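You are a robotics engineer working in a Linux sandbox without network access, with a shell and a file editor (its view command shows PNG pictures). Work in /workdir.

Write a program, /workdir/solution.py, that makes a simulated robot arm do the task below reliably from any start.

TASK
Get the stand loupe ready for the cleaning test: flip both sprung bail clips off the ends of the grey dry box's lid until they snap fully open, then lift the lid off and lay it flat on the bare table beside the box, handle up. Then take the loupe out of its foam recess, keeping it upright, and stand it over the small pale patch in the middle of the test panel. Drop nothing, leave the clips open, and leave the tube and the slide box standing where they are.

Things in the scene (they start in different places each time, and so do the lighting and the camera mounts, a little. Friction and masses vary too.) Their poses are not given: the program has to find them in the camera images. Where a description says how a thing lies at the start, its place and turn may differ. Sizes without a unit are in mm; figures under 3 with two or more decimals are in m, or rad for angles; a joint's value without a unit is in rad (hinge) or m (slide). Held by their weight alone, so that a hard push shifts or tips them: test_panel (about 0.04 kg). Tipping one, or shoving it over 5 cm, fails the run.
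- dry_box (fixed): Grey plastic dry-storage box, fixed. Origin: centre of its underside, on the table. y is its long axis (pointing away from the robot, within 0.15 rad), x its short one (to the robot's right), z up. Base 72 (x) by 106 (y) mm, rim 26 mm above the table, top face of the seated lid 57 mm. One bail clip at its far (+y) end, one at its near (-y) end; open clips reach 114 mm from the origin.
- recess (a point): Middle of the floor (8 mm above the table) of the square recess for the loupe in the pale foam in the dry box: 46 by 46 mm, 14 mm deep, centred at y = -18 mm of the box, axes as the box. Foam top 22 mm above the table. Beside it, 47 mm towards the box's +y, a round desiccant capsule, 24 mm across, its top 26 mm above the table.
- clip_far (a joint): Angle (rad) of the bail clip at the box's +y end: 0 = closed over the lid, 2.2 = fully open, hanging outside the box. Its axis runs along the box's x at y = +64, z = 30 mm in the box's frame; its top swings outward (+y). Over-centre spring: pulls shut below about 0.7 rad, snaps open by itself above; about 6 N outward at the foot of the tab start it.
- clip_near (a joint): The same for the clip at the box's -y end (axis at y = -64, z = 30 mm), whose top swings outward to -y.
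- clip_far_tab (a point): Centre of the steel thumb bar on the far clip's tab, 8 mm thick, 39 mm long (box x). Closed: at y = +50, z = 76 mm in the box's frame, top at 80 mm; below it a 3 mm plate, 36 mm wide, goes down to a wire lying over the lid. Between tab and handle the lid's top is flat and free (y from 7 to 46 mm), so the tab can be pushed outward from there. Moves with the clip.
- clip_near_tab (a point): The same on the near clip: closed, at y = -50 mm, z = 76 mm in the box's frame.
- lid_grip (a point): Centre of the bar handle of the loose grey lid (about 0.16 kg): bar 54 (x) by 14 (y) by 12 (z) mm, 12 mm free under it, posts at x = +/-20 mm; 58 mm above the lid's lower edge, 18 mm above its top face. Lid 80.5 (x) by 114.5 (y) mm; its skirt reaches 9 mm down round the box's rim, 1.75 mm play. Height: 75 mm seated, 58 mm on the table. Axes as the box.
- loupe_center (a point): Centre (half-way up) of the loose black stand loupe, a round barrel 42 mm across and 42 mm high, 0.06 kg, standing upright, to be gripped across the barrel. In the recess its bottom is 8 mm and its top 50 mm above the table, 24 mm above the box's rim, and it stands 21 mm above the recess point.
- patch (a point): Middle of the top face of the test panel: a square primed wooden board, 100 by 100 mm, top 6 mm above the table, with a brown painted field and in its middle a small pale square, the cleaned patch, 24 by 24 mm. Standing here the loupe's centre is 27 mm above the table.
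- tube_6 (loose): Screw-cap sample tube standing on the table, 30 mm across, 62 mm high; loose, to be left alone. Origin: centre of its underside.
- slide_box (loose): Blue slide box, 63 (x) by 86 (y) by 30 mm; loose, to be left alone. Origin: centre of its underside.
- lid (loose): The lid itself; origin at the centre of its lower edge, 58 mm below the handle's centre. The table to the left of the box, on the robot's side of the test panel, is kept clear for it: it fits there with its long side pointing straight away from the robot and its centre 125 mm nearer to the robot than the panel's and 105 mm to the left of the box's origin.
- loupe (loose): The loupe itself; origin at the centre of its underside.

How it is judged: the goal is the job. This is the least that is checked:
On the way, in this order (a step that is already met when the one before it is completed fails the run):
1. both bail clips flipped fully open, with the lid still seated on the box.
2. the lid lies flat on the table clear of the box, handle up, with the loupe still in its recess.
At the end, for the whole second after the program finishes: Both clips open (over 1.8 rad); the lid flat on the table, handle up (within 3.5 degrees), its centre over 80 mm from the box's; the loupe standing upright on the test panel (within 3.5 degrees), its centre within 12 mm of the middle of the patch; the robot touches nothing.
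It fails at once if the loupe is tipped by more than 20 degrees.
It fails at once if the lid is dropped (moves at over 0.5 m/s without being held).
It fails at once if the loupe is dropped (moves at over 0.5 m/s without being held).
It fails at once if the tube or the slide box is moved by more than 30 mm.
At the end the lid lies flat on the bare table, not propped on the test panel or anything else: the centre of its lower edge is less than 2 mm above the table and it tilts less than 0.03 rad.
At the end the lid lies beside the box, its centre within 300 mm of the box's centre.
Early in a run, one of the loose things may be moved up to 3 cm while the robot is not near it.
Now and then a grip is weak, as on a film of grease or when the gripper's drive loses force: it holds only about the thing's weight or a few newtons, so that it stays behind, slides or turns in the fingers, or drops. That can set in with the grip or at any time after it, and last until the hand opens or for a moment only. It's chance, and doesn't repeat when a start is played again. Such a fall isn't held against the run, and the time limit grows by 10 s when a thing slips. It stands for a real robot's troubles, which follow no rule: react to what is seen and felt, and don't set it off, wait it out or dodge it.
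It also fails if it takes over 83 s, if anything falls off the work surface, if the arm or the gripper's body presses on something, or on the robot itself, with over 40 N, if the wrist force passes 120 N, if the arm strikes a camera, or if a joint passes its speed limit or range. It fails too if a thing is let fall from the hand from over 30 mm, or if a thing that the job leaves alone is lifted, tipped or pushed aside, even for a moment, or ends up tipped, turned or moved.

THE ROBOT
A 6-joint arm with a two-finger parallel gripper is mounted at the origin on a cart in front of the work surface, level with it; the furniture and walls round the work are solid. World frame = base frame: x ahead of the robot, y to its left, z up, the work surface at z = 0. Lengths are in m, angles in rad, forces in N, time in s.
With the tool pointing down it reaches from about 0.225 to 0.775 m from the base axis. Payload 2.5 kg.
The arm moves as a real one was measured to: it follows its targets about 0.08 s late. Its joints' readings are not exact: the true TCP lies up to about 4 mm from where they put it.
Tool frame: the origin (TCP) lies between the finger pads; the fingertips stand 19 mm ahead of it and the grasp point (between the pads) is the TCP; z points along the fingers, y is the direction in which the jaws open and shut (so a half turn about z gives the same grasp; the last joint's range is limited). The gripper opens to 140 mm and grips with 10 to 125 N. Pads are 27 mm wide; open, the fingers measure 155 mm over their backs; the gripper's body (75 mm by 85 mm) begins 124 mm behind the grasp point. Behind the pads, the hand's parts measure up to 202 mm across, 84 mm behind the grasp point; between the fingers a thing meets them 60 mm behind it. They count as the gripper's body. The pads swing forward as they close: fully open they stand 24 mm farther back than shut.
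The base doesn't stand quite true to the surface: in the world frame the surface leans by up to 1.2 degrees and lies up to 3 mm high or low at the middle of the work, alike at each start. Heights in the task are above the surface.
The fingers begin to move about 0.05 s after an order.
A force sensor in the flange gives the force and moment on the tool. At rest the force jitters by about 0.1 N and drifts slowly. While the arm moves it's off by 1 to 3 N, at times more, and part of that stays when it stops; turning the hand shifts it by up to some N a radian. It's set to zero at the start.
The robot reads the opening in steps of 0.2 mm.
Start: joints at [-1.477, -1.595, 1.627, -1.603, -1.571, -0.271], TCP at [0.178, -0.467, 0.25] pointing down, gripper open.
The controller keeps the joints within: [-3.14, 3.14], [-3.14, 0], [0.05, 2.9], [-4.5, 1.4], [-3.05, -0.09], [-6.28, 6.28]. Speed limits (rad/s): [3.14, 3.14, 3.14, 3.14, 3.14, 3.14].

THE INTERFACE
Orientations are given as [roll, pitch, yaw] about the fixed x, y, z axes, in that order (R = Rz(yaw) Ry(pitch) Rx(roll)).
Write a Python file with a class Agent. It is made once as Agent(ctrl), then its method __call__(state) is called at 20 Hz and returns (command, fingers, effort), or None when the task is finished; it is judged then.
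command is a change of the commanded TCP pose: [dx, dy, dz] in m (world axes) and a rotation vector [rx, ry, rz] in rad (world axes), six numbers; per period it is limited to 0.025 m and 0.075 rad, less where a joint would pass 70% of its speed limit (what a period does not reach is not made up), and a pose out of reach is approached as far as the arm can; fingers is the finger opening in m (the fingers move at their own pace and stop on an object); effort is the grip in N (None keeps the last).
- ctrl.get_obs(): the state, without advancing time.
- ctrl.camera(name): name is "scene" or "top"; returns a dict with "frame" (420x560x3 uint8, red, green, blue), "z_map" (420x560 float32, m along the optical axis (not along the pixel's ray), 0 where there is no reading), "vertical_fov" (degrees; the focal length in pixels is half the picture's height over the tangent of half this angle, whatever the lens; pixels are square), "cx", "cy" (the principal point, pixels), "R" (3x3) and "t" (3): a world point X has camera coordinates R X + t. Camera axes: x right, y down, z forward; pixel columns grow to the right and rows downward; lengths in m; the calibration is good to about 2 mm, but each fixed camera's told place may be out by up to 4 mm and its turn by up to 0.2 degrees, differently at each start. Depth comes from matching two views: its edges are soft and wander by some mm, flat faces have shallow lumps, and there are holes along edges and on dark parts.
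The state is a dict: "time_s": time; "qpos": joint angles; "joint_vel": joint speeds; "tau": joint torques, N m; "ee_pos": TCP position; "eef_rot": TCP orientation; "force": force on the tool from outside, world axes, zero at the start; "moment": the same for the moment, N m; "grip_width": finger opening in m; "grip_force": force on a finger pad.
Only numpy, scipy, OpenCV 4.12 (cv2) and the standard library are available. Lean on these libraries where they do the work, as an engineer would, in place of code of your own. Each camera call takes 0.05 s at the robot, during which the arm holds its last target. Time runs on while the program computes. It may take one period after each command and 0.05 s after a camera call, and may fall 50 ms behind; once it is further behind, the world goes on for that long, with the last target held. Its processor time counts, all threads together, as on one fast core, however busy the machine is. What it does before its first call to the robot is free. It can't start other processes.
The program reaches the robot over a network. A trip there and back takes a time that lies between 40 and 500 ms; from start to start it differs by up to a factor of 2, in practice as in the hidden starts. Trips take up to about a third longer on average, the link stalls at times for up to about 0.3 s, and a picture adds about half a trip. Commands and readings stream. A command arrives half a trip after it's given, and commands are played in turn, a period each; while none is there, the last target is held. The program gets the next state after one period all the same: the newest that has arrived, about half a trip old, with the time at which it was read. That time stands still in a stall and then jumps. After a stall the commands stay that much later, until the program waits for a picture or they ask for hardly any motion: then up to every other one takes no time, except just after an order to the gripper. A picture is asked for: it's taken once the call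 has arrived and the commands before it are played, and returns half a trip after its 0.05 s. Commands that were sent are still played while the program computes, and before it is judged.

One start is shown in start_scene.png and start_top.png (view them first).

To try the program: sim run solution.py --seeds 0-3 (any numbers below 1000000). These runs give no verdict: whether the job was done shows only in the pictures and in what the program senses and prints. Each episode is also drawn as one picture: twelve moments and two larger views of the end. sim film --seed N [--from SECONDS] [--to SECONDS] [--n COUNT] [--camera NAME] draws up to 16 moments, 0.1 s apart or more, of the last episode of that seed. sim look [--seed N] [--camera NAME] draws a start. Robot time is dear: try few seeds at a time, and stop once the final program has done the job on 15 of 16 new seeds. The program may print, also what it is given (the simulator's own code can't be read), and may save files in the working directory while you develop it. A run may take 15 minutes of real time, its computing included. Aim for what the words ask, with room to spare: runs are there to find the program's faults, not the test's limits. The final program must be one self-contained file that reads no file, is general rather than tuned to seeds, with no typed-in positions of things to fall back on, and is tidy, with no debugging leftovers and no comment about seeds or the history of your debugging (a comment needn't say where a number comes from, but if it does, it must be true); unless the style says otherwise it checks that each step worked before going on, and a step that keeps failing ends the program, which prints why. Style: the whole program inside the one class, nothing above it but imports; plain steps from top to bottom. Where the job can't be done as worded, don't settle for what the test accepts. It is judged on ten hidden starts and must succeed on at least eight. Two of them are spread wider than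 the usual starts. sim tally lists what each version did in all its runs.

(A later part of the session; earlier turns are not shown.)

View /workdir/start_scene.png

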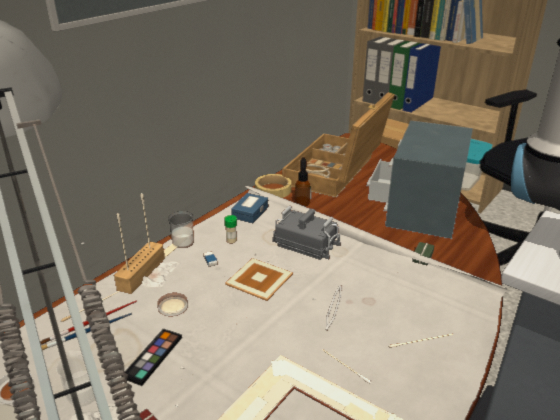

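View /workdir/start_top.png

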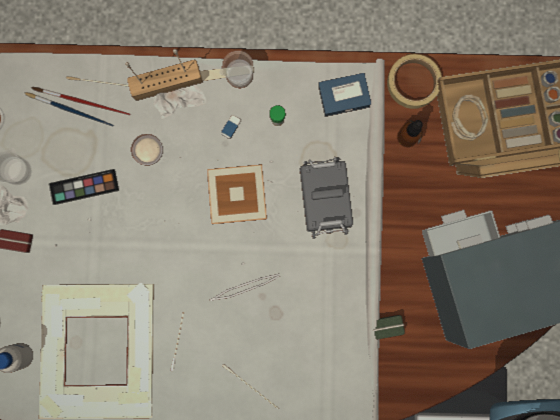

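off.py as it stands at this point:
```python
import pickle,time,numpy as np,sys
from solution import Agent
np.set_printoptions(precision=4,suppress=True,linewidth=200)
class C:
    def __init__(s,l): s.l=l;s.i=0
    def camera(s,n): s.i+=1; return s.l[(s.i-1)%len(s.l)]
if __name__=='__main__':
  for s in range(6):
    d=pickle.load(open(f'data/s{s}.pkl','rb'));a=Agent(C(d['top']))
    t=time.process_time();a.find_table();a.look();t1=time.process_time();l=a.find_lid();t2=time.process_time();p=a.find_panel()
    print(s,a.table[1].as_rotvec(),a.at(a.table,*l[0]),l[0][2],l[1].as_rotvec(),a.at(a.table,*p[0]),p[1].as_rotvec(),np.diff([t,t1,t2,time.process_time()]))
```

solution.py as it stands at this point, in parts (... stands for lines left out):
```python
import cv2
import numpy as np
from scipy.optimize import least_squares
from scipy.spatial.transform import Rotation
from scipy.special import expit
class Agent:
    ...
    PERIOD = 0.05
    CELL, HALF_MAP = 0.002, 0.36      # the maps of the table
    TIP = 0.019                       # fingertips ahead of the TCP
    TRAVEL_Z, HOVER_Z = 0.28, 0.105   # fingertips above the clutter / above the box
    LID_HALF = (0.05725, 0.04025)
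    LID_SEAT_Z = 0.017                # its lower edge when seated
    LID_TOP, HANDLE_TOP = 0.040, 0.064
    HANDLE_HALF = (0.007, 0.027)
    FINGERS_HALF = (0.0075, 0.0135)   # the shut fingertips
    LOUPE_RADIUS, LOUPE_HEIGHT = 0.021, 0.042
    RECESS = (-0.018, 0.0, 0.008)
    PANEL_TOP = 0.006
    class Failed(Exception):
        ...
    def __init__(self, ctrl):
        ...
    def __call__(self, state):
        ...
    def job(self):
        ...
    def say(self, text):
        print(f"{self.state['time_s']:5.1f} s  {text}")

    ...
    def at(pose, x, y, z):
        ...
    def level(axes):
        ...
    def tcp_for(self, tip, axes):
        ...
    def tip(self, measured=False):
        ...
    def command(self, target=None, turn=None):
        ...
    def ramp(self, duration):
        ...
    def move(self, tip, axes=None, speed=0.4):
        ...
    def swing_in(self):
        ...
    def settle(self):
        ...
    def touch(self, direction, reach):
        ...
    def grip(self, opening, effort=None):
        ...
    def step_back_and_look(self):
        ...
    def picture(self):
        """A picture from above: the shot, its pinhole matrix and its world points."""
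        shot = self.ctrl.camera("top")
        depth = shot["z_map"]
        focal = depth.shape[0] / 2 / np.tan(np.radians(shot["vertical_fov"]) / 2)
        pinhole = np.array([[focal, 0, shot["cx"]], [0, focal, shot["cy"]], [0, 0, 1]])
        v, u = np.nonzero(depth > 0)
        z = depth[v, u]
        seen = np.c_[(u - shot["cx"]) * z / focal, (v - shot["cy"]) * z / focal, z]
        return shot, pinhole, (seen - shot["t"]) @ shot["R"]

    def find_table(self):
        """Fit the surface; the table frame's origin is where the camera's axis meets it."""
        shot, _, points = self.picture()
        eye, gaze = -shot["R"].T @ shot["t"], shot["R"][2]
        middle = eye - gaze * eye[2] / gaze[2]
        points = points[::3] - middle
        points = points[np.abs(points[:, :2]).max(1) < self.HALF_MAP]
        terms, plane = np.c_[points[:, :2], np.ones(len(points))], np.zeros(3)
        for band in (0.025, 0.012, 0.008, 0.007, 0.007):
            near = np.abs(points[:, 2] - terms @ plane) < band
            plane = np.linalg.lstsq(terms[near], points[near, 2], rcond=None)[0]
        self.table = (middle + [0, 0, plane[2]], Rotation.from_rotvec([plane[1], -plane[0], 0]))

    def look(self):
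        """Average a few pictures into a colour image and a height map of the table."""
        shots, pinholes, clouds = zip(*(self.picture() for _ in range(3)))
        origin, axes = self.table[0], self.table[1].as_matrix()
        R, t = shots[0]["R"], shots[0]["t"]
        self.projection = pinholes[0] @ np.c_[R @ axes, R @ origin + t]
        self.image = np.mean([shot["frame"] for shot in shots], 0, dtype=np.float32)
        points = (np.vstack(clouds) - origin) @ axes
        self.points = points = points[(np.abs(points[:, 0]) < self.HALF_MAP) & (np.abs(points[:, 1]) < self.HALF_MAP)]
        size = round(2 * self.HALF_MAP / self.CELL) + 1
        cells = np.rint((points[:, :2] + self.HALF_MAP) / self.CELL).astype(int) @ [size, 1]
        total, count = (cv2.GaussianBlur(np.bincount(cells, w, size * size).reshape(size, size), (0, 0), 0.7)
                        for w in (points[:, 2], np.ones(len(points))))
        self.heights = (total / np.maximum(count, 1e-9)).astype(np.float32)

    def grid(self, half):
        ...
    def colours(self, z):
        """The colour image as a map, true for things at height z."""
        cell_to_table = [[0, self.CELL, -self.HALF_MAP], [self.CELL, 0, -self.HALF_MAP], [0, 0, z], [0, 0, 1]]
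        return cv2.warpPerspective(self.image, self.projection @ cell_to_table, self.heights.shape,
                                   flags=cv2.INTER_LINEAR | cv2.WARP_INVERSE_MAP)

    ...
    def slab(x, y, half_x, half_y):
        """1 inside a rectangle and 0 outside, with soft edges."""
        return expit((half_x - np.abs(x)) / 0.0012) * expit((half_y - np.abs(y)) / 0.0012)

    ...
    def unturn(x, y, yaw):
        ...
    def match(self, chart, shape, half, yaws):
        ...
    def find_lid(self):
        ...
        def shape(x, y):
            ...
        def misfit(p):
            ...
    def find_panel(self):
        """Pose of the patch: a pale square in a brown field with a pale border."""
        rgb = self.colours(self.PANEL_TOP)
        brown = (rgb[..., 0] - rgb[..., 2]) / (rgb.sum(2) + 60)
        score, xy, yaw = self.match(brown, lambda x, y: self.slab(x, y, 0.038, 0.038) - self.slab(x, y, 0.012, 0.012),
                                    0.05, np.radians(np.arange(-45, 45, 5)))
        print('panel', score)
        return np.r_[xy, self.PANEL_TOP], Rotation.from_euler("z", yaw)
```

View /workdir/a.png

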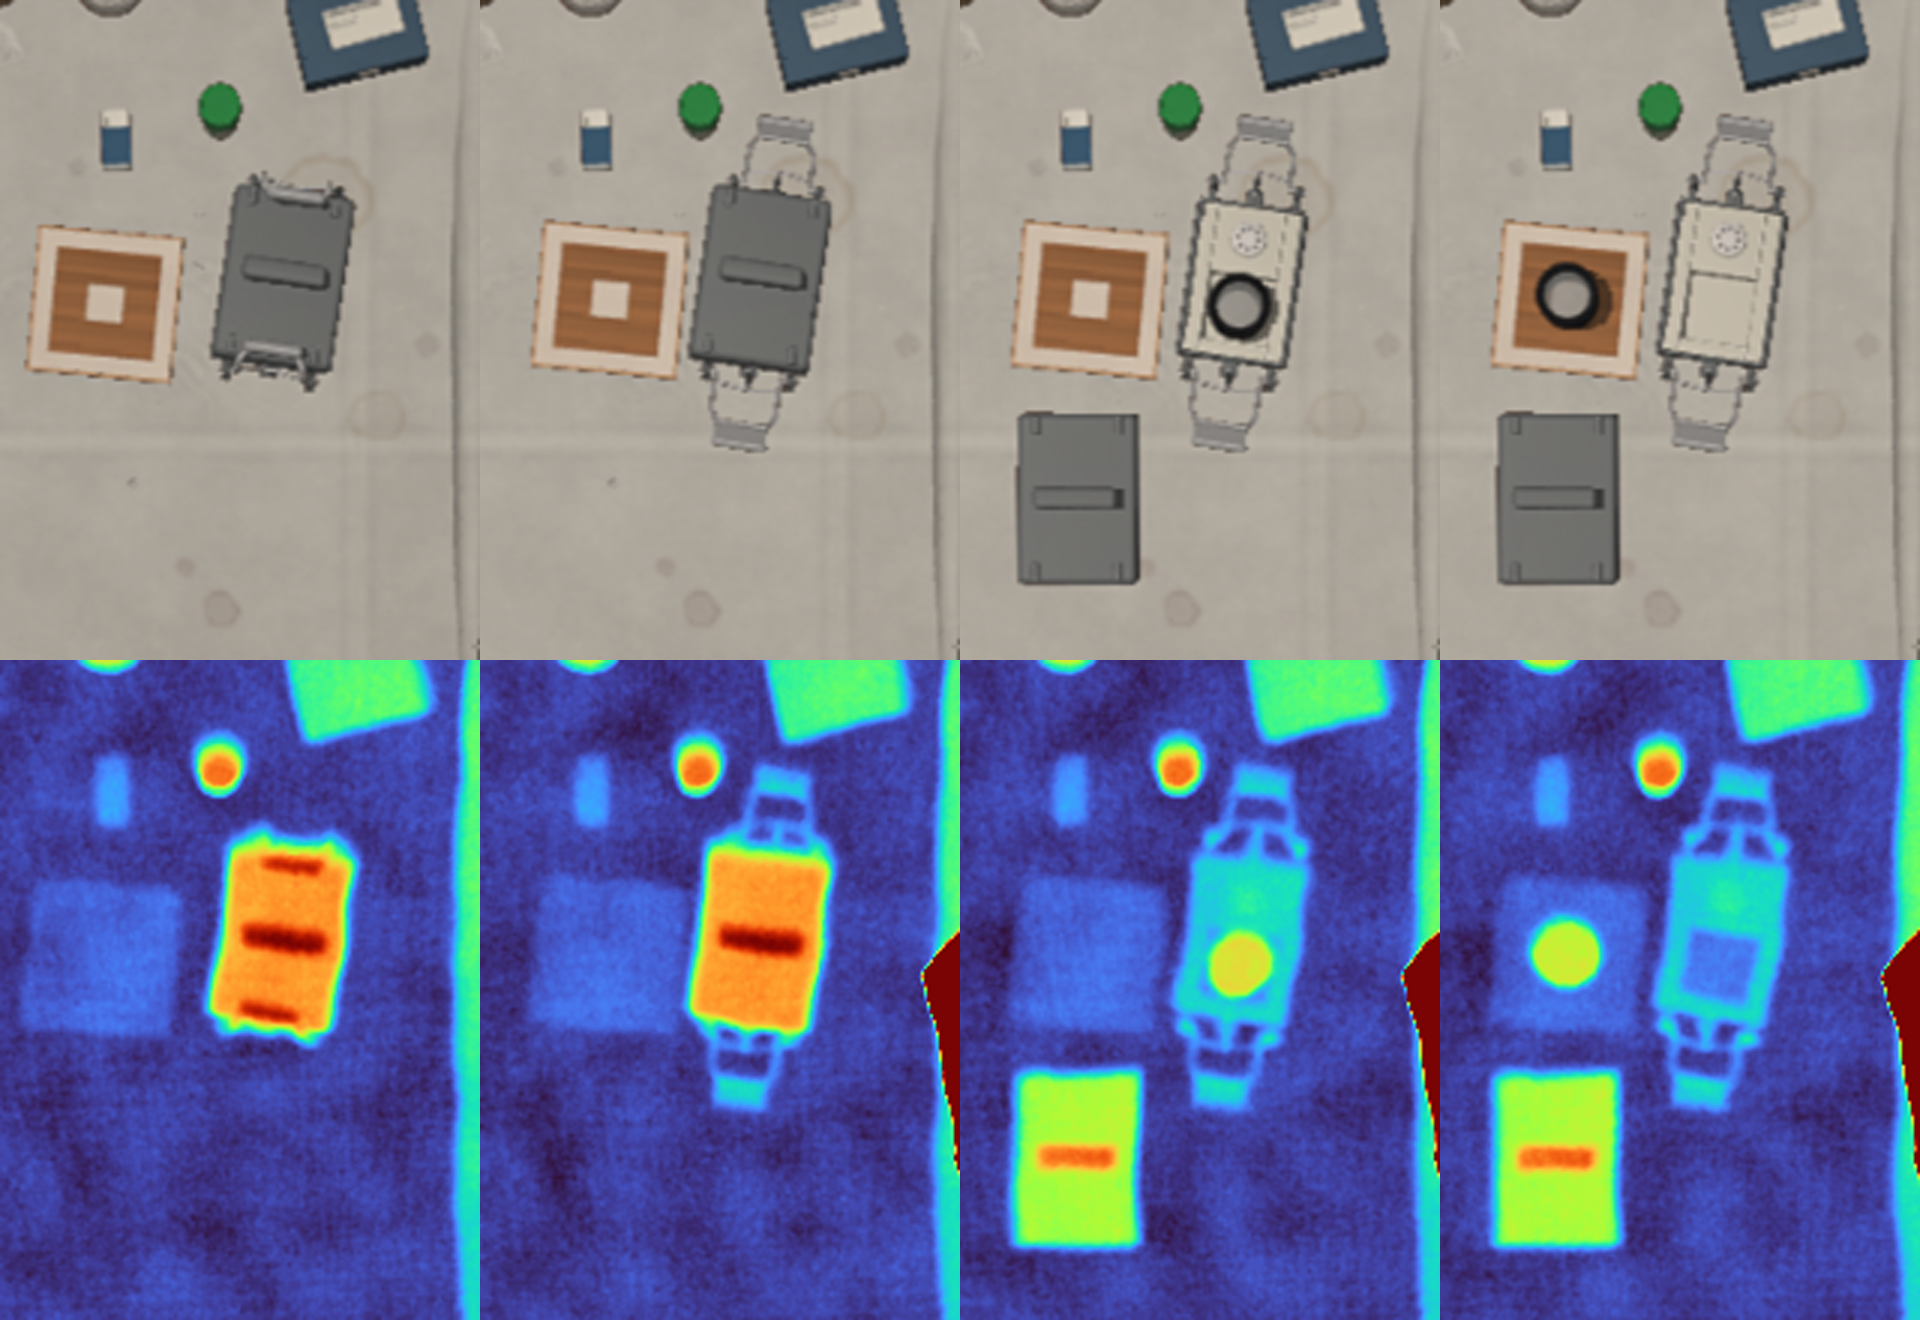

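```bash
cd /workdir; cat > solution.py <<'E'
import cv2
import numpy as np
from scipy import ndimage
from scipy.optimize import least_squares
from scipy.spatial.transform import Rotation
from scipy.special import expit


class Agent:
    """Unclips the dry box, lays its lid aside and stands the loupe on the test patch.

    Positions are in the table frame: z = 0 on the surface as the top camera sees it,
    x away from the robot, y to its left. A pose is (origin, axes); the first axis of
    the box and of the lid is the long one. The hand is placed by its fingertips.
    The steps are generators that yield one command per period.
    """

    PERIOD = 0.05
    TRIES = 4
    CELL, HALF_MAP = 0.002, 0.36      # the maps of the table
    TIP = 0.019                       # fingertips ahead of the TCP
    FINGERS_HALF = (0.0075, 0.0135)   # the shut fingertips
    GIVE = 0.002                      # of fingers and lid before a sideways touch is felt
    TRAVEL_Z, HOVER_Z = 0.28, 0.10    # above the clutter, above the box
    SLIDE = 0.02                      # how far a held thing can sink between the pads

    LID_HALF, HANDLE_HALF = (0.05725, 0.04025), (0.007, 0.027)
    LID_TOP, HANDLE_TOP = 0.040, 0.064  # above the lid's lower edge
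    SEATED_TOP = 0.057
    LOUPE_RADIUS, LOUPE_HEIGHT = 0.021, 0.042
    RECESS = (-0.018, 0.0, 0.008)
    PANEL_HALF, PANEL_TOP = 0.05, 0.006

    class Failed(Exception):
        """A step cannot be completed."""

    class Slipped(Exception):
        """The held thing has left the fingers."""

    def __init__(self, ctrl):
        self.ctrl = ctrl
        self.opening, self.effort = 0.0, 30.0
        self.held_width = None
        self.offset = np.zeros(3)     # the arm's reading of a place less the camera's
        self.steps = self.job()

    def __call__(self, state):
        self.state = state
        try:
            return next(self.steps, None)
        except self.Failed as why:
            self.say(f"stopped: {why}")
            return None

    def say(self, text):
        print(f"{self.state['time_s']:5.1f} s  {text}")

    # ------------------------------------------------------------------ the job

    def job(self):
        self.find_table()
        self.look()
        self.find_box()
        yield from self.swing_in()
        yield from self.calibrate_by_touch()
        yield from self.open_clips()
        yield from self.lay_lid_aside()
        yield from self.stand_loupe_on_patch()
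        if self.shut_clips() or not self.lies_on_spot(self.find_lid()):
            raise self.Failed("the clips or the lid are no longer as they were left")
        self.say("done")

    def calibrate_by_touch(self):
        """Feel the clamped lid's top and two sides of its handle to line arm and camera up."""
        axes = self.box[1]
        lane, height = 0.0265, self.SEATED_TOP + 0.009
        for shift in (0.0, 0.008, -0.008):
            yield from self.move(self.at(self.box, lane + shift, 0, self.HOVER_Z - 0.007))
            felt = yield from self.touch([0, 0, -1], 0.05)
            if felt is not None and felt[2] < self.SEATED_TOP + 0.012:
                break
        else:
            raise self.Failed("the lid's top was not felt between handle and tab")
        self.offset += axes.apply([shift, 0, felt[2] - self.SEATED_TOP])

        for axis, path in enumerate(([(lane, 0)], [(lane, 0.056), (0, 0.056)])):
            outward = axes.apply(np.eye(3)[axis])
            for x, y in path:
                yield from self.move(self.at(self.box, x, y, height))
            felt = yield from self.touch(-outward, 0.032)
            if felt is None:
                raise self.Failed("the lid's handle was not felt where it was seen")
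            expected = self.HANDLE_HALF[axis] + self.FINGERS_HALF[axis] - self.GIVE
            self.offset += outward * ((felt - self.box[0]) @ outward - expected)
            yield from self.move(self.tip() + 0.01 * outward)
        self.say(f"arm and camera differ by {np.round(1000 * self.offset, 1)} mm")

    def open_clips(self):
        """Push each tab outward with the shut fingers until its spring takes over."""
        height = self.SEATED_TOP + 0.009
        shut = [1, -1]
        for attempt in range(self.TRIES):
            for end in shut:
                yield from self.go_above(self.at(self.box, end * 0.027, 0, height), self.box[1])
                yield from self.move(self.at(self.box, end * (0.085 + 0.003 * attempt), 0, height), speed=0.05)
            yield from self.step_back_and_look()
            shut = self.shut_clips()
            if not shut:
                self.say("both clips are open")
                return
        raise self.Failed("a clip does not open fully")

    def lay_lid_aside(self):
        clutter = self.find_clutter()
        panel = self.find_panel()
        self.spot = self.choose_spot(clutter, panel)
        lid = self.find_lid()
        for _ in range(self.TRIES):
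            if self.tilt(lid[1]) < 0.07:
                lid = (lid[0], self.level(lid[1]))
            yield from self.carry("lid", lid, (self.spot, Rotation.identity()), hold=self.LID_TOP + 0.005,
                                  width=2 * self.HANDLE_HALF[0], effort=50.0,
                                  over=self.RECESS[2] + self.LOUPE_HEIGHT)
            yield from self.step_back_and_look()
            lid = self.find_lid()
            if self.lies_on_spot(lid):
                before, panel = panel, self.find_panel()
                if np.linalg.norm(panel[0] - before[0]) > 0.008:
                    self.spot = self.choose_spot(clutter, panel)
            if self.lies_on_spot(lid):
                self.say("the lid lies flat beside the box")
                return
        raise self.Failed("the lid could not be laid flat beside the box")

    def stand_loupe_on_patch(self):
        patch, loupe = self.find_panel()[0], self.find_loupe()
        for _ in range(self.TRIES):
            yield from self.carry("loupe", (loupe, self.box[1]), (patch, self.box[1]), hold=0.023,
                                  width=2 * self.LOUPE_RADIUS, effort=30.0,
                                  over=self.highest_between(loupe, patch))
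            yield from self.step_back_and_look()
            patch, loupe = self.find_panel()[0], self.find_loupe()
            miss = np.linalg.norm((loupe - patch)[:2])
            if miss < 0.007 and abs(loupe[2] - patch[2]) < 0.006:
                self.say(f"the loupe stands {1000 * miss:.0f} mm from the middle of the patch")
                return
        raise self.Failed("the loupe could not be stood on the patch")

    def carry(self, name, source, goal, hold, width, effort, over):
        """Move a thing, held with the fingertips `hold` above its base, over obstacles `over` high."""
        gap = width + 0.026
        self.opening, self.effort = gap, effort
        yield from self.go_above(self.at(source, 0, 0, hold + 0.035), source[1])
        yield from self.move(self.at(source, 0, 0, hold), speed=0.07)
        for _ in range(self.TRIES):
            yield from self.set_fingers(0.0)
            if abs(self.state["grip_width"] - width) < 0.007 and self.state["grip_force"] > effort / 2:
                break
            self.say(f"no firm grip on the {name}")
            yield from self.set_fingers(gap)
        else:
            return

        self.held_width = self.state["grip_width"]
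        height = max(over + self.SLIDE, source[0][2] + 0.03) + hold
        try:
            yield from self.move(np.r_[self.tip()[:2], height], self.level(source[1]), speed=0.08)
            yield from self.move(np.r_[goal[0][:2], height], goal[1], speed=0.2)
            yield from self.move(self.at(goal, 0, 0, hold + self.SLIDE), speed=0.12)
            yield from self.touch([0, 0, -1], self.SLIDE + 0.005)
        except self.Slipped:
            self.say(f"the {name} slipped out of the fingers")
        self.held_width = None
        yield from self.set_fingers(gap)

    def step_back_and_look(self):
        yield from self.move(np.r_[self.tip()[:2], self.TRAVEL_Z])
        yield from self.move(self.box[0] + [-0.03, -0.15, self.TRAVEL_Z], self.box[1])
        yield from self.settle()
        self.look()

    # ------------------------------------------------------------------ motion

    def swing_in(self):
        """Rise from the start pose and swing round the base to above the box."""
        start = self.target = np.array(self.state["ee_pos"])
        start_turn = self.target_turn = Rotation.from_euler("xyz", self.state["eef_rot"])
        self.jaws = self.box[1]
        goal, turn = self.tool_pose(self.at(self.box, 0, 0, self.TRAVEL_Z))
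        a, b = complex(*start[:2]), complex(*goal[:2])
        sweep = np.array([0, 0, np.angle(b / a)])
        twist = (Rotation.from_rotvec(-sweep) * turn * start_turn.inv()).as_rotvec()
        for s in self.ramp(max(3.0 * abs(b * sweep[2]), 1.15 * np.linalg.norm(sweep + twist))):
            xy = a * (b / a) ** s
            z = goal[2] + (start[2] - goal[2]) * (1 - s) ** 12
            yield self.command(np.array([xy.real, xy.imag, z]),
                               Rotation.from_rotvec(s * sweep) * Rotation.from_rotvec(s * twist) * start_turn)

    def go_above(self, tip, axes):
        """Cross over at no less than hovering height and come straight down."""
        height = max(self.tip()[2], self.HOVER_Z)
        yield from self.move(np.r_[self.tip()[:2], height])
        yield from self.move(np.r_[tip[:2], height], axes)
        yield from self.move(tip)

    def move(self, tip, axes=None, speed=0.4):
        """Move the fingertips in a straight line; the jaws work along the first of the axes."""
        if axes is not None:
            self.jaws = axes
        goal, turn = self.tool_pose(tip)
        start, start_turn, rest = self.target, self.target_turn, self.state["force"]
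        twist = (turn * start_turn.inv()).as_rotvec()
        length = np.linalg.norm(goal - start)
        for s in self.ramp(max(np.pi / 2 * length / speed, 1.8 * np.sqrt(length), 1.6 * np.linalg.norm(twist))):
            if np.linalg.norm(self.state["force"] - rest) > 60:
                raise self.Failed("the hand ran into something")
            yield self.command(start + s * (goal - start), Rotation.from_rotvec(s * twist) * start_turn)

    def touch(self, direction, reach):
        """Creep until something resists. Returns where the fingertips were, or None."""
        yield from self.settle()
        way, start = self.table[1].apply(direction), self.target
        forces = []
        for _ in range(200):
            forces.append(-self.state["force"] @ way)
            lead = (self.target - self.state["ee_pos"]) @ way
            if forces[-1] - np.median(forces) > 4.0:
                felt = self.tip() - lead * np.asarray(direction)
                yield self.command(self.target - lead * way)
                return felt
            if (self.state["ee_pos"] - start) @ way > reach:
                break
            # The target stays close to the last reading, so a stalled link cannot make the arm press hard.
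            yield self.command(self.target + way * np.clip(0.0022 - lead, 0, 0.0005))
        return None

    def set_fingers(self, opening):
        """Open or shut the fingers with the arm at rest and wait until they have stopped."""
        yield from self.settle()
        self.opening = opening
        began = changed = self.state["time_s"]
        first = last = self.state["grip_width"]
        while self.state["time_s"] - began < 1.5:
            yield self.command()
            if abs(self.state["grip_width"] - last) > 0.0005:
                last, changed = self.state["grip_width"], self.state["time_s"]
            if abs(last - first) > 0.003 and self.state["time_s"] - changed > 0.12:
                return

    def settle(self):
        for _ in range(30):
            yield self.command()
            if (np.linalg.norm(self.state["ee_pos"] - self.target) < 0.0007
                    and np.abs(self.state["joint_vel"]).max() < 0.015):
                return

    def command(self, target=None, turn=None):
        """One period's command: go to a world pose of the TCP, or hold still."""
        if self.held_width is not None and self.state["grip_width"] < self.held_width - 0.006:
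            raise self.Slipped
        step = np.zeros(6)
        if target is not None:
            step[:3], self.target = target - self.target, target
        if turn is not None:
            step[3:], self.target_turn = (turn * self.target_turn.inv()).as_rotvec(), turn
        return step, self.opening, self.effort

    def ramp(self, duration):
        """Smooth progress from 0 to 1, one value per period."""
        count = int(np.ceil(duration / self.PERIOD))
        return (1 - np.cos(np.linspace(0, np.pi, count + 1)[1:])) / 2

    def tool_pose(self, tip):
        """World pose of the TCP that puts the fingertips at tip."""
        turn = self.table[1] * self.jaws * Rotation.from_euler("xyz", [np.pi, 0, np.pi / 2])
        return self.at(self.table, *(tip + self.offset)) - turn.apply([0, 0, self.TIP]), turn

    def tip(self):
        """Where the fingertips have been ordered to."""
        world = self.target + self.target_turn.apply([0, 0, self.TIP])
        return self.table[1].inv().apply(world - self.table[0]) - self.offset

    # ------------------------------------------------------------------ finding things

    def find_table(self):
        """Fit the surface; the table frame's origin is where the camera's axis meets it."""
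        shot, _, points = self.picture()
        eye, gaze = -shot["R"].T @ shot["t"], shot["R"][2]
        middle = eye - gaze * eye[2] / gaze[2]
        points = points[::3] - middle
        points = points[np.abs(points[:, :2]).max(1) < self.HALF_MAP]
        terms, plane = np.c_[points[:, :2], np.ones(len(points))], np.zeros(3)
        for band in (0.025, 0.012, 0.008, 0.007, 0.007):
            near = np.abs(points[:, 2] - terms @ plane) < band
            plane = np.linalg.lstsq(terms[near], points[near, 2], rcond=None)[0]
        self.table = (middle + [0, 0, plane[2]], Rotation.from_rotvec([plane[1], -plane[0], 0]))

    def find_box(self):
        origin, axes = self.find_lid()
        if abs(origin[2] + self.LID_TOP - self.SEATED_TOP) > 0.008:
            raise self.Failed("no shut dry box is seen")
        self.box = (origin * [1, 1, 0], self.level(axes))

    def find_lid(self):
        """The lid's pose (centre of its lower edge), wherever it lies or leans handle up."""
        def shape(x, y):
            return (self.LID_TOP * self.slab(x, y, *self.LID_HALF)
                    + (self.HANDLE_TOP - self.LID_TOP) * self.slab(x, y, *self.HANDLE_HALF))

        def misfit(p, local):
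            model = shape(*self.unturn(local[:, 0] - p[0], local[:, 1] - p[1], p[2])) - self.LID_TOP
            return np.maximum(model, -0.016) - np.maximum(local[:, 2], -0.016)

        _, xy, axes = self.match(np.clip(self.heights, 0.02, 0.13), shape, 0.074, range(-90, 90, 10), (0.05, 0.13))
        top = np.r_[xy, np.median(self.heights_over((np.r_[xy, 0], axes), -0.04, 0.04, 0.03))]
        near = self.points[np.hypot(*(self.points[:, :2] - xy).T) < 0.09][::2]
        for _ in range(3):
            local = axes.inv().apply(near - top)
            face = local[(np.abs(np.abs(local[:, 0]) - 0.028) < 0.012) & (np.abs(local[:, 1]) < 0.03)]
            plane = least_squares(lambda p: face[:, :2] @ p[:2] + p[2] - face[:, 2], np.zeros(3),
                                  loss="cauchy", f_scale=0.005).x
            top, axes = self.at((top, axes), 0, 0, plane[2]), axes * Rotation.from_rotvec([plane[1], -plane[0], 0])
            fit = least_squares(misfit, np.zeros(3), x_scale=[0.005, 0.005, 0.1], loss="soft_l1", f_scale=0.004,
                                max_nfev=12, args=(axes.inv().apply(near - top),))
            top, axes = self.at((top, axes), *fit.x[:2], 0), axes * Rotation.from_euler("z", fit.x[2])
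        if np.abs(fit.fun).mean() > 0.004:
            raise self.Failed("the lid is not seen with its handle up")
        return self.at((top, axes), 0, 0, -self.LID_TOP), axes

    def lies_on_spot(self, lid):
        origin, axes = lid
        return (np.linalg.norm((origin - self.spot)[:2]) < 0.008 and abs(origin[2]) < 0.005
                and self.tilt(axes) < 0.08 and abs(axes.apply([1, 0, 0])[1]) < 0.15)

    def shut_clips(self):
        """The ends of the box (1 far, -1 near) whose tab does not hang low outside it."""
        def is_open(end):
            upright = self.heights_over(self.box, end * 0.044, end * 0.09, 0.012).mean(1).max()
            hanging = self.heights_over(self.box, end * 0.1, end * 0.11, 0.012).mean(1).max()
            return upright < self.SEATED_TOP + 0.009 and 0.008 < hanging < 0.032

        return [end for end in (1, -1) if not is_open(end)]

    def find_panel(self):
        """Pose of the patch: a pale square in a brown field with a pale border."""
        def field(x, y):
            return self.slab(x, y, 0.038, 0.038) - self.slab(x, y, 0.012, 0.012)

        rgb = self.colours(self.PANEL_TOP)
        brown = (rgb[..., 0] - rgb[..., 2]) / (rgb.sum(2) + 60)
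        score, xy, axes = self.match(brown, field, self.PANEL_HALF, range(-45, 45, 5), (-0.01, 0.07))
        if score < 0.6:
            raise self.Failed("the test panel is not seen")
        return np.r_[xy, self.PANEL_TOP], axes

    def find_loupe(self):
        """Centre of the upright loupe's underside, from the black ring of its top."""
        def ring(x, y):
            return expit((0.0035 - np.abs(np.hypot(x, y) - self.LOUPE_RADIUS + 0.0035)) / 0.001)

        top = self.RECESS[2] + self.LOUPE_HEIGHT
        for _ in range(2):
            bright = self.colours(top).max(2)
            dark = np.clip(0.6 - bright / np.median(bright), 0, 1)
            score, xy, axes = self.match(dark, ring, 0.028, [0], (0.03, 0.09))
            top = np.median(self.heights_over((np.r_[xy, 0], axes), -0.012, 0.012, 0.012))
        if score < 0.6:
            raise self.Failed("the loupe is not seen standing upright")
        return np.r_[xy, top - self.LOUPE_HEIGHT]

    def find_clutter(self):
        """Map of what is not bare table: things with height, and thin ones seen only by contrast."""
        grey = self.colours(0.0).mean(2).astype(np.uint8)
        ground = cv2.medianBlur(grey, 15).astype(float)
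        clutter = (np.abs(grey - ground) > 0.13 * ground) | (cv2.blur(self.heights, (3, 3)) > 0.006)
        labels, _ = ndimage.label(ndimage.binary_dilation(clutter))
        return clutter & (np.bincount(labels.ravel())[labels] > 40)

    def choose_spot(self, clutter, panel):
        """A place for the lid near the one kept clear, with room round it and off the loupe's way."""
        x, y = self.grid(self.HALF_MAP)
        yaw = panel[1].as_rotvec()[2]
        on_panel = np.abs(self.unturn(x - panel[0][0], y - panel[0][1], yaw)).max(0) < self.PANEL_HALF
        on_way = self.distance_to_line(self.at(self.box, *self.RECESS), panel[0]) < self.LOUPE_RADIUS
        footprint = [2 * round(half / self.CELL) + 1 for half in self.LID_HALF]
        room = ndimage.minimum_filter(ndimage.distance_transform_edt(~(clutter | on_panel | on_way), self.CELL),
                                      footprint)
        detour = np.hypot(x - (panel[0][0] - 0.125), y - (self.box[0][1] + 0.105))
        best = np.argmax(np.minimum(room, 0.024) - 0.15 * detour)
        return np.array([x.flat[best], y.flat[best], 0.0])

    def highest_between(self, loupe, patch):
        """Height of the tallest thing that the loupe passes on its way."""
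        x, y = self.grid(self.HALF_MAP)
        passed = ((self.distance_to_line(loupe, patch) < self.LOUPE_RADIUS + 0.014)
                  & (np.hypot(x - loupe[0], y - loupe[1]) > self.LOUPE_RADIUS + 0.01))
        return float(self.heights[passed].max())

    # ------------------------------------------------------------------ pictures and maps

    def picture(self):
        """A picture from above: the shot, its pinhole matrix and its world points."""
        shot = self.ctrl.camera("top")
        depth = shot["z_map"]
        focal = depth.shape[0] / 2 / np.tan(np.radians(shot["vertical_fov"]) / 2)
        pinhole = np.array([[focal, 0, shot["cx"]], [0, focal, shot["cy"]], [0, 0, 1]])
        v, u = np.nonzero(depth > 0)
        z = depth[v, u]
        seen = np.c_[(u - shot["cx"]) * z / focal, (v - shot["cy"]) * z / focal, z]
        return shot, pinhole, (seen - shot["t"]) @ shot["R"]

    def look(self):
        """Average a few pictures into a colour image and a height map of the table."""
        shots, pinholes, clouds = zip(*[self.picture() for _ in range(3)])
        origin, axes = self.table[0], self.table[1].as_matrix()
        R, t = shots[0]["R"], shots[0]["t"]
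        self.projection = pinholes[0] @ np.c_[R @ axes, R @ origin + t]
        self.image = np.mean([shot["frame"] for shot in shots], 0, dtype=np.float32)
        points = (np.vstack(clouds) - origin) @ axes
        self.points = points[(np.abs(points[:, 0]) < self.HALF_MAP) & (np.abs(points[:, 1]) < self.HALF_MAP)]
        size = round(2 * self.HALF_MAP / self.CELL) + 1
        cells = np.rint((self.points[:, :2] + self.HALF_MAP) / self.CELL).astype(int) @ [size, 1]
        total, count = (cv2.GaussianBlur(np.bincount(cells, weights, size * size).reshape(size, size), (0, 0), 0.7)
                        for weights in (self.points[:, 2], np.ones(len(cells))))
        self.heights = (total / np.maximum(count, 1e-9)).astype(np.float32)

    def colours(self, z):
        """The colour image as a map, true for things at height z."""
        cell_to_table = [[0, self.CELL, -self.HALF_MAP], [self.CELL, 0, -self.HALF_MAP], [0, 0, z], [0, 0, 1]]
        return cv2.warpPerspective(self.image, self.projection @ cell_to_table, self.heights.shape,
                                   flags=cv2.INTER_LINEAR | cv2.WARP_INVERSE_MAP, borderMode=cv2.BORDER_REPLICATE)

    def heights_over(self, pose, x_from, x_to, half_y):
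        """The height map over a rectangle given in a pose's axes."""
        x, y = np.meshgrid(np.linspace(x_from, x_to, 24), np.linspace(-half_y, half_y, 12), indexing="ij")
        places = pose[0] + pose[1].apply(np.c_[x.ravel(), y.ravel(), np.zeros(x.size)])
        cells = (places[:, :2].T + self.HALF_MAP) / self.CELL
        return ndimage.map_coordinates(self.heights, cells, order=1).reshape(x.shape)

    def match(self, chart, shape, half, degrees, heights):
        """Best (score, xy, axes) of shape(x, y) in a map, with its middle within a range of heights."""
        edge = round(half / self.CELL)
        allowed = cv2.inRange(self.heights[edge:-edge, edge:-edge], *heights)
        found = []
        for yaw in np.radians(degrees):
            template = shape(*self.unturn(*self.grid(half), yaw)).astype(np.float32)
            _, score, _, (col, row) = cv2.minMaxLoc(cv2.matchTemplate(chart, template, cv2.TM_CCOEFF_NORMED), allowed)
            found.append((score, row, col, yaw))
        score, row, col, yaw = max(found)
        return score, np.array([row, col]) * self.CELL + half - self.HALF_MAP, Rotation.from_euler("z", yaw)

    # ------------------------------------------------------------------ geometry

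    def grid(self, half):
        ticks = np.linspace(-half, half, round(2 * half / self.CELL) + 1)
        return np.meshgrid(ticks, ticks, indexing="ij")

    def distance_to_line(self, a, b):
        """Map of the distance to the stretch from a to b."""
        cells, line = np.dstack(self.grid(self.HALF_MAP)) - a[:2], (b - a)[:2]
        along = np.clip(cells @ line / (line @ line + 1e-12), 0, 1)
        return np.linalg.norm(cells - along[..., None] * line, axis=2)

    @staticmethod
    def at(pose, x, y, z):
        return pose[0] + pose[1].apply([x, y, z])

    @staticmethod
    def level(axes):
        x, y, _ = axes.apply([1, 0, 0])
        return Rotation.from_euler("z", np.arctan2(y, x))

    @staticmethod
    def tilt(axes):
        return np.arccos(min(axes.apply([0, 0, 1])[2], 1.0))

    @staticmethod
    def slab(x, y, half_x, half_y):
        """1 inside a rectangle and 0 outside, with soft edges."""
        return expit((half_x - np.abs(x)) / 0.0012) * expit((half_y - np.abs(y)) / 0.0012)

    @staticmethod
    def unturn(x, y, yaw):
        return x * np.cos(yaw) + y * np.sin(yaw), y * np.cos(yaw) - x * np.sin(yaw)
E
cat > off2.py <<'E'
from off import *
import cv2,solution
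class A(Agent):
    def match(s,*a):
        r=super().match(*a);print('  match %.2f'%r[0],end='');return r
ls=solution.least_squares
def l2(*a,**k):
    r=ls(*a,**k)
    if 'args' in k: print(' %.4f'%abs(r.fun).mean(),end='')
    return r
solution.least_squares=l2
if __name__=='__main__':
  ims=[]
  for s in range(6):
    d=pickle.load(open(f'data/s{s}.pkl','rb'));a=A(C(d['top']));a.find_table();a.look();t=time.process_time();a.find_box();print(' t',time.process_time()-t)
    cl=a.find_clutter();p=a.find_panel();sp=a.choose_spot(cl,p);print(a.box[0],a.shut_clips(),sp-[p[0][0]-.125,a.box[0][1]+.105,0])
    im=a.colours(0)[...,::-1].astype('u1').copy();im[cl]=im[cl]//2+np.array([0,0,120],'u1');r,c=((sp[:2]+.36)/.002).astype(int);cv2.rectangle(im,(c-20,r-29),(c+20,r+29),(0,255,0));ims.append(cv2.resize(im[::-1,::-1],None,fx=1.5,fy=1.5))
  cv2.imwrite('a.png',np.vstack([np.hstack(ims[:3]),np.hstack(ims[3:])]))
  d=pickle.load(open('data/first.pkl','rb'));a=A(C(d['shots']));a.find_table();a.look();a.find_box()
  for i in range(3):
    a.look();l=a.find_lid();print(a.shut_clips(),l[0],l[1].as_rotvec(),a.find_panel()[0])
    try: lo=a.find_loupe();print(lo,a.box[1].inv().apply(lo-a.box[0]),a.highest_between(lo,a.find_panel()[0]))
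    except a.Failed as e: print(e)
E
python3 off2.py
```

View /workdir/a.png

```text
  match 0.96 0.0016 0.0016 0.0016 t 0.4604788609999999
  match 0.89[-0.0277 -0.0294  0.    ] [1, -1] [-0.011   0.0004  0.    ]
  match 0.97 0.0015 0.0015 0.0015 t 0.40380106400000004
  match 0.87[-0.0652 -0.0504  0.    ] [1, -1] [-0.013   0.0014  0.    ]
  match 0.96 0.0015 0.0015 0.0015 t 0.43125340599999973
  match 0.87[-0.0876 -0.0233  0.    ] [1, -1] [-0.009   0.0103  0.    ]
  match 0.97 0.0014 0.0014 0.0014 t 0.391490535
  match 0.89[-0.0284 -0.023   0.    ] [1, -1] [-0.009  0.     0.   ]
  match 0.96 0.0015 0.0015 0.0015 t 0.3919168219999998
  match 0.90[-0.0531 -0.055   0.    ] [1, -1] [-0.013 -0.     0.   ]
  match 0.97 0.0015 0.0015 0.0015 t 0.343943157
  match 0.91[-0.0908 -0.0994  0.    ] [1, -1] [-0.023   0.0084  0.    ]
  match 0.96 0.0016 0.0016 0.0016  match 0.98 0.0011 0.0011 0.0011  match 0.89[] [-0.0288 -0.0282  0.0161] [-0.0089  0.0012 -0.1327] [-0.038  0.074  0.006]
  match 0.44  match 0.82  match 0.89[-0.054  -0.136  -0.0335] [-0.0102 -0.1094 -0.0335] 0.5773775577545166
  match 0.95 0.0011 0.0010 0.0010  match 0.89[] [-0.173   0.0803 -0.0014] [-0.0288 -0.0125 -0.0279] [-0.038  0.074  0.006]
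  match 0.88  match 0.87  match 0.89[-0.046  -0.028   0.0037] [-0.0181 -0.0014  0.0037] 0.02361706830561161
  match 0.95 0.0010 0.0010 0.0010  match 0.66[] [-0.174   0.0801 -0.001 ] [-0.046   0.0022 -0.0064] [-0.038  0.074  0.006]
  match 0.87  match 0.86  match 0.66[-0.04    0.072   0.0006] [-0.0269  0.0984  0.0006] 0.012340276502072811
```

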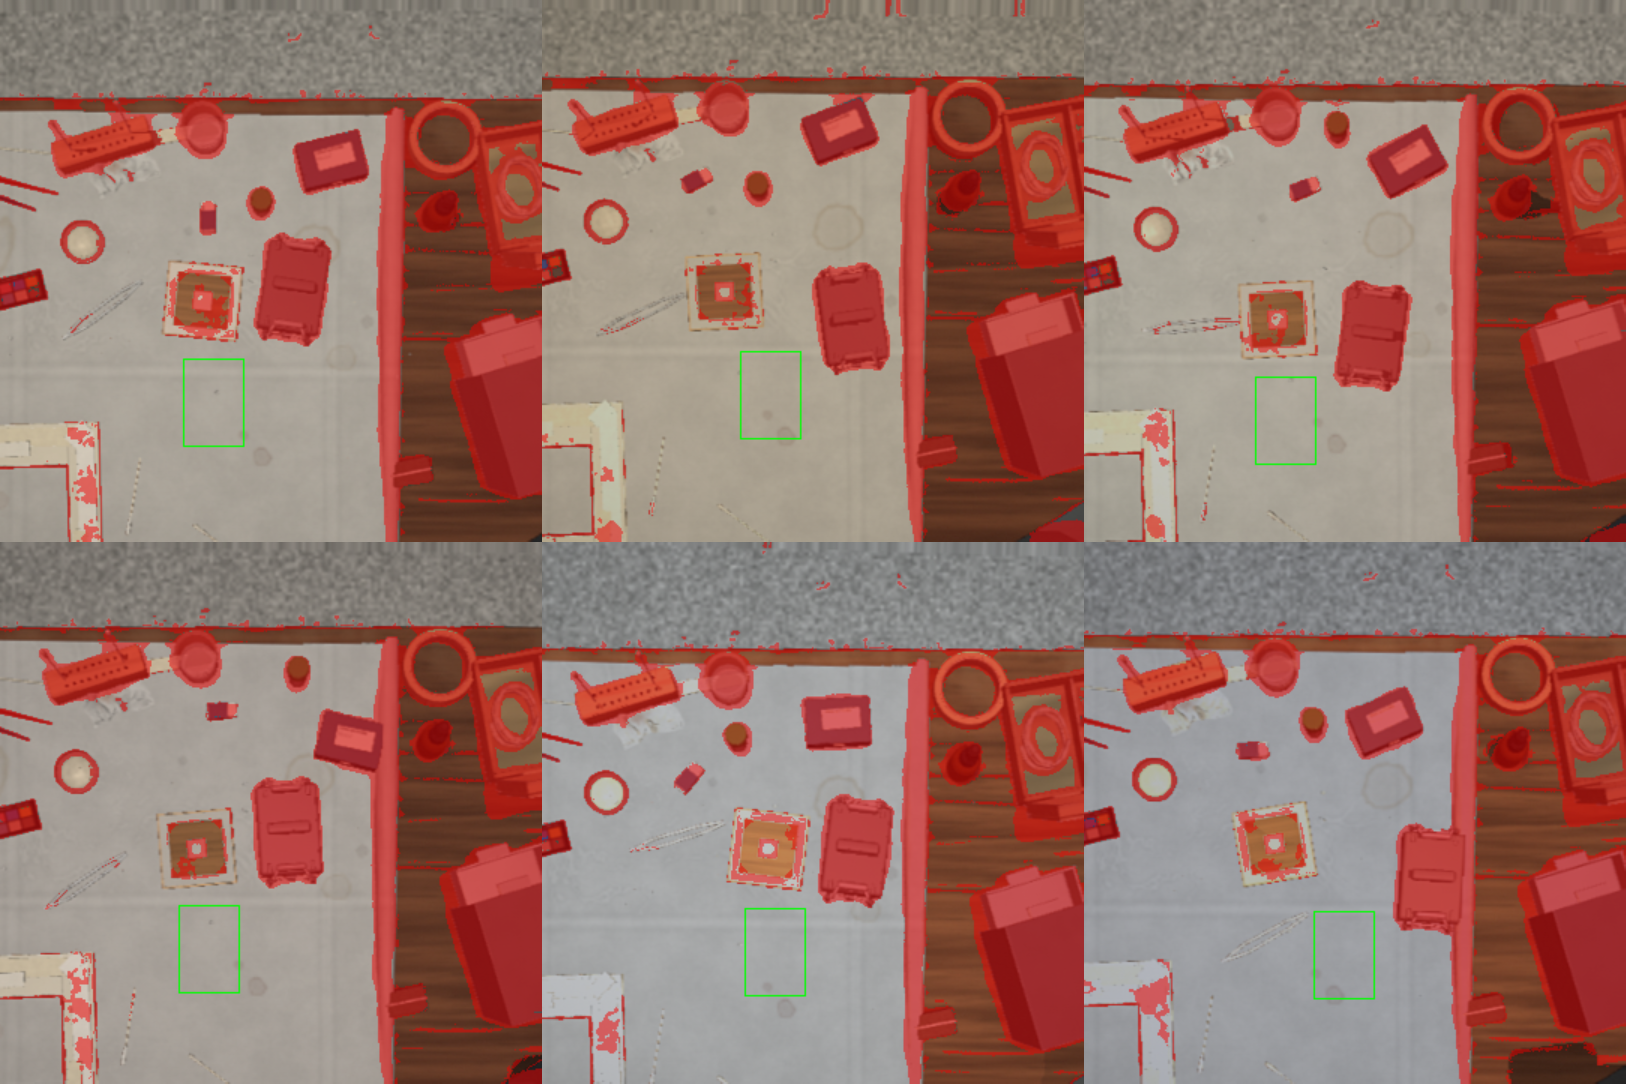

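```bash
cd /workdir; python3 - <<'E'
s=open('solution.py').read()
s=s.replace('''        grey = self.colours(0.0).mean(2).astype(np.uint8)
        ground = cv2.medianBlur(grey, 15).astype(float)
        clutter = (np.abs(grey - ground) > 0.13 * ground) | (cv2.blur(self.heights, (3, 3)) > 0.006)
        labels, _ = ndimage.label(ndimage.binary_dilation(clutter))
        return clutter & (np.bincount(labels.ravel())[labels] > 40)
''','''        grey = self.colours(0.0).mean(2)
        clutter = (ndimage.morphological_gradient(grey, 3) > 0.13 * grey) | (cv2.blur(self.heights, (3, 3)) > 0.006)
        labels, _ = ndimage.label(ndimage.binary_dilation(clutter))
        return clutter & (np.bincount(labels.ravel())[labels] > 100)
''')
open('solution.py','w').write(s)
E
python3 off2.py | grep '1, -1'; python3 - <<'E'
from off2 import *
d=pickle.load(open('data/first.pkl','rb'));a=A(C(d['shots']));a.find_table();a.look();a.look()
for i in range(2):
    a.look();lo=a.find_loupe();r=np.hypot(*(a.points[:,:2]-lo[:2]).T);print([round(1e3*float(np.median(a.points[(r>=k*.002)&(r<k*.002+.002),2])),1) for k in range(14)])
p=a.find_panel()[0];x,y=a.grid(.36);a.heights[np.hypot(x-p[0],y-p[1])<.03]=1
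try:a.find_panel()
except Exception as e:print(e)
E
```

View /workdir/a.png

```text
  match 0.89[-0.0277 -0.0294  0.    ] [1, -1] [-0.013   0.0004  0.    ]
  match 0.87[-0.0652 -0.0504  0.    ] [1, -1] [-0.013   0.0014  0.    ]
  match 0.87[-0.0876 -0.0233  0.    ] [1, -1] [-0.011   0.0103  0.    ]
  match 0.89[-0.0284 -0.023   0.    ] [1, -1] [-0.011  0.     0.   ]
  match 0.90[-0.0531 -0.055   0.    ] [1, -1] [-0.015 -0.     0.   ]
  match 0.91[-0.0908 -0.0994  0.    ] [1, -1] [-0.049   0.0024  0.    ]
  match 0.88  match 0.87[45.4, 46.3, 45.9, 45.6, 45.4, 45.3, 45.4, 45.7, 45.3, 40.2, 29.9, 21.4, 19.2, 19.4]
  match 0.87  match 0.86[42.6, 43.4, 42.5, 42.6, 42.8, 42.4, 42.4, 42.5, 42.2, 38.7, 26.8, 12.0, 8.2, 7.1]
  match 0.66  match 0.56the test panel is not seen
```

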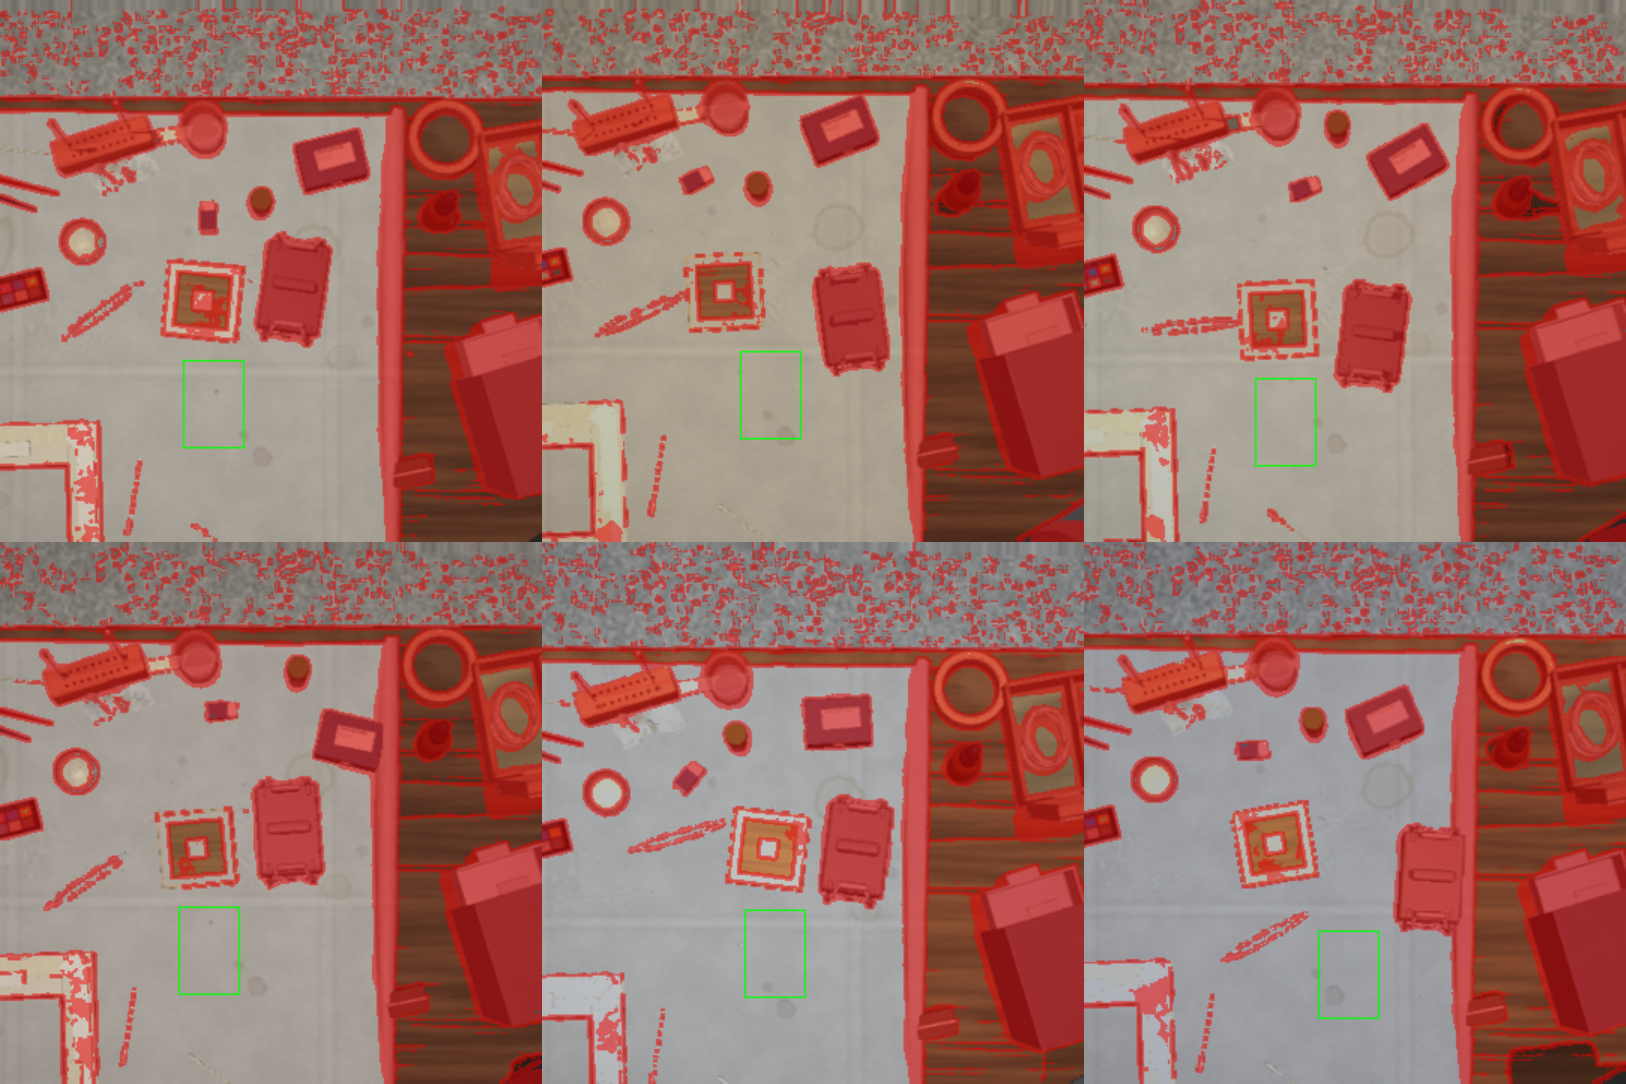

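```bash
cd /workdir; python3 - <<'E'
s=open('solution.py').read()
s=s.replace('''        score, xy, axes = self.match(brown, field,''','''        hidden = ndimage.binary_dilation(self.heights > 0.03, iterations=5)
        brown = brown[tuple(ndimage.distance_transform_edt(hidden, return_distances=False, return_indices=True))]
        score, xy, axes = self.match(brown, field,''')
s=s.replace('''a pale square in a brown field with a pale border."""''','''a pale square in a brown field. What tall things hide is filled in from nearby."""''')
s=s.replace('''            top = np.median(self.heights_over((np.r_[xy, 0], axes), -0.012, 0.012, 0.012))
        if score < 0.6:
            raise self.Failed("the loupe is not seen standing upright")
        return np.r_[xy, top - self.LOUPE_HEIGHT]
''','''            top = np.median(self.heights_over((np.r_[xy, 0], axes), -0.012, 0.012, 0.012)) + self.LENS_DEPTH
        if score < 0.6 or top < self.LOUPE_HEIGHT - 0.008:
            raise self.Failed("the loupe is not seen standing upright")
        base = np.r_[xy, top - self.LOUPE_HEIGHT]
        if np.linalg.norm(base - self.at(self.box, *self.RECESS)) < 0.007:
            base[2] = self.RECESS[2]
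        return base
''')
s=s.replace('''    RECESS = (''','''    LENS_DEPTH = 0.004                # the lens is seen this far below the loupe's top
    RECESS = (''')
open('solution.py','w').write(s)
E
python3 off2.py | tail -8; cat solution.py dbg_tail.py > dbg.py; time sim run dbg.py --seeds 1-5
```

```text
  match 0.97 0.0015 0.0015 0.0015 t 0.318873741
  match 0.91[-0.0908 -0.0994  0.    ] [1, -1] [-0.049   0.0024  0.    ]
  match 0.96 0.0016 0.0016 0.0016  match 0.98 0.0011 0.0011 0.0011  match 0.89[] [-0.0288 -0.0282  0.0161] [-0.0089  0.0012 -0.1327] [-0.038  0.074  0.006]
  match 0.44  match 0.44the loupe is not seen standing upright
  match 0.95 0.0011 0.0010 0.0010  match 0.89[] [-0.173   0.0803 -0.0014] [-0.0288 -0.0125 -0.0279] [-0.038  0.074  0.006]
  match 0.88  match 0.87  match 0.89[-0.048 -0.026  0.008] [-0.0204  0.0003  0.008 ] 0.024205898866057396
  match 0.95 0.0010 0.0010 0.0010  match 0.79[] [-0.174   0.0801 -0.001 ] [-0.046   0.0022 -0.0064] [-0.038  0.074  0.006]
  match 0.87  match 0.87  match 0.79[-0.04    0.072   0.0046] [-0.0269  0.0984  0.0046] 0.012340276502072811
seed 1: ran (48.62 s, 0.6 s of it while the program computed)
  peaks (forces smoothed over 0.04 s; joint_speed as a share of its limit): {'wrist_N': 18.36, 'joint_speed': 0.33}
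  printed:
     15.5 s  arm and camera differ by [-0.4 -8.4 -0. ] mm
     23.6 s  both clips are open
     35.5 s  the lid lies flat beside the box
     46.7 s  the loupe stands 4 mm from the middle of the patch
     46.7 s  done
    data/r_389945.pkl
seed 2: ran (62.16 s, 0.77 s of it while the program computed)
  peaks (forces smoothed over 0.04 s; joint_speed as a share of its limit): {'wrist_N': 18.11, 'joint_speed': 0.32}
  printed:
     15.9 s  arm and camera differ by [-5.  -3.7 -3.9] mm
     24.0 s  both clips are open
     28.2 s  the lid slipped out of the fingers
     35.0 s  the lid slipped out of the fingers
     49.8 s  the lid lies flat beside the box
     60.3 s  the loupe stands 2 mm from the middle of the patch
     60.3 s  done
    data/r_403225.pkl
seed 3: ran (48.3 s, 0.6 s of it while the program computed)
  peaks (forces smoothed over 0.04 s; joint_speed as a share of its limit): {'wrist_N': 19.37, 'joint_speed': 0.32}
  printed:
     15.4 s  arm and camera differ by [-1.  -0.5 -1.5] mm
     23.4 s  both clips are open
     35.7 s  the lid lies flat beside the box
     46.3 s  the loupe stands 3 mm from the middle of the patch
     46.3 s  done
    data/r_395693.pkl
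seed 4: ran (47.92 s, 0.6 s of it while the program computed)
  peaks (forces smoothed over 0.04 s; joint_speed as a share of its limit): {'wrist_N': 17.16, 'joint_speed': 0.31}
  printed:
     14.3 s  arm and camera differ by [ 1.8 -4.2  4.4] mm
     22.4 s  both clips are open
     34.7 s  the lid lies flat beside the box
     45.9 s  the loupe stands 2 mm from the middle of the patch
     45.9 s  done
    data/r_394493.pkl
seed 5: ran (47.44 s, 0.61 s of it while the program computed)
  peaks (forces smoothed over 0.04 s; joint_speed as a share of its limit): {'wrist_N': 15.38, 'joint_speed': 0.32}
  printed:
     14.1 s  arm and camera differ by [-1.3 -3.5  3.6] mm
     22.1 s  both clips are open
     33.4 s  the lid lies flat beside the box
     45.5 s  the loupe stands 2 mm from the middle of the patch
     45.5 s  done
    data/r_394380.pkl
seed 1 drawn, picture: /workdir/pics/film_12_1.png
seed 2 drawn, picture: /workdir/pics/film_12_2.png
seed 3 drawn, picture: /workdir/pics/film_12_3.png
seed 4 drawn, picture: /workdir/pics/film_12_4.png
seed 5 drawn, picture: /workdir/pics/film_12_5.png
5 run

real	2m11.591s
user	0m0.038s
sys	0m0.000s
```

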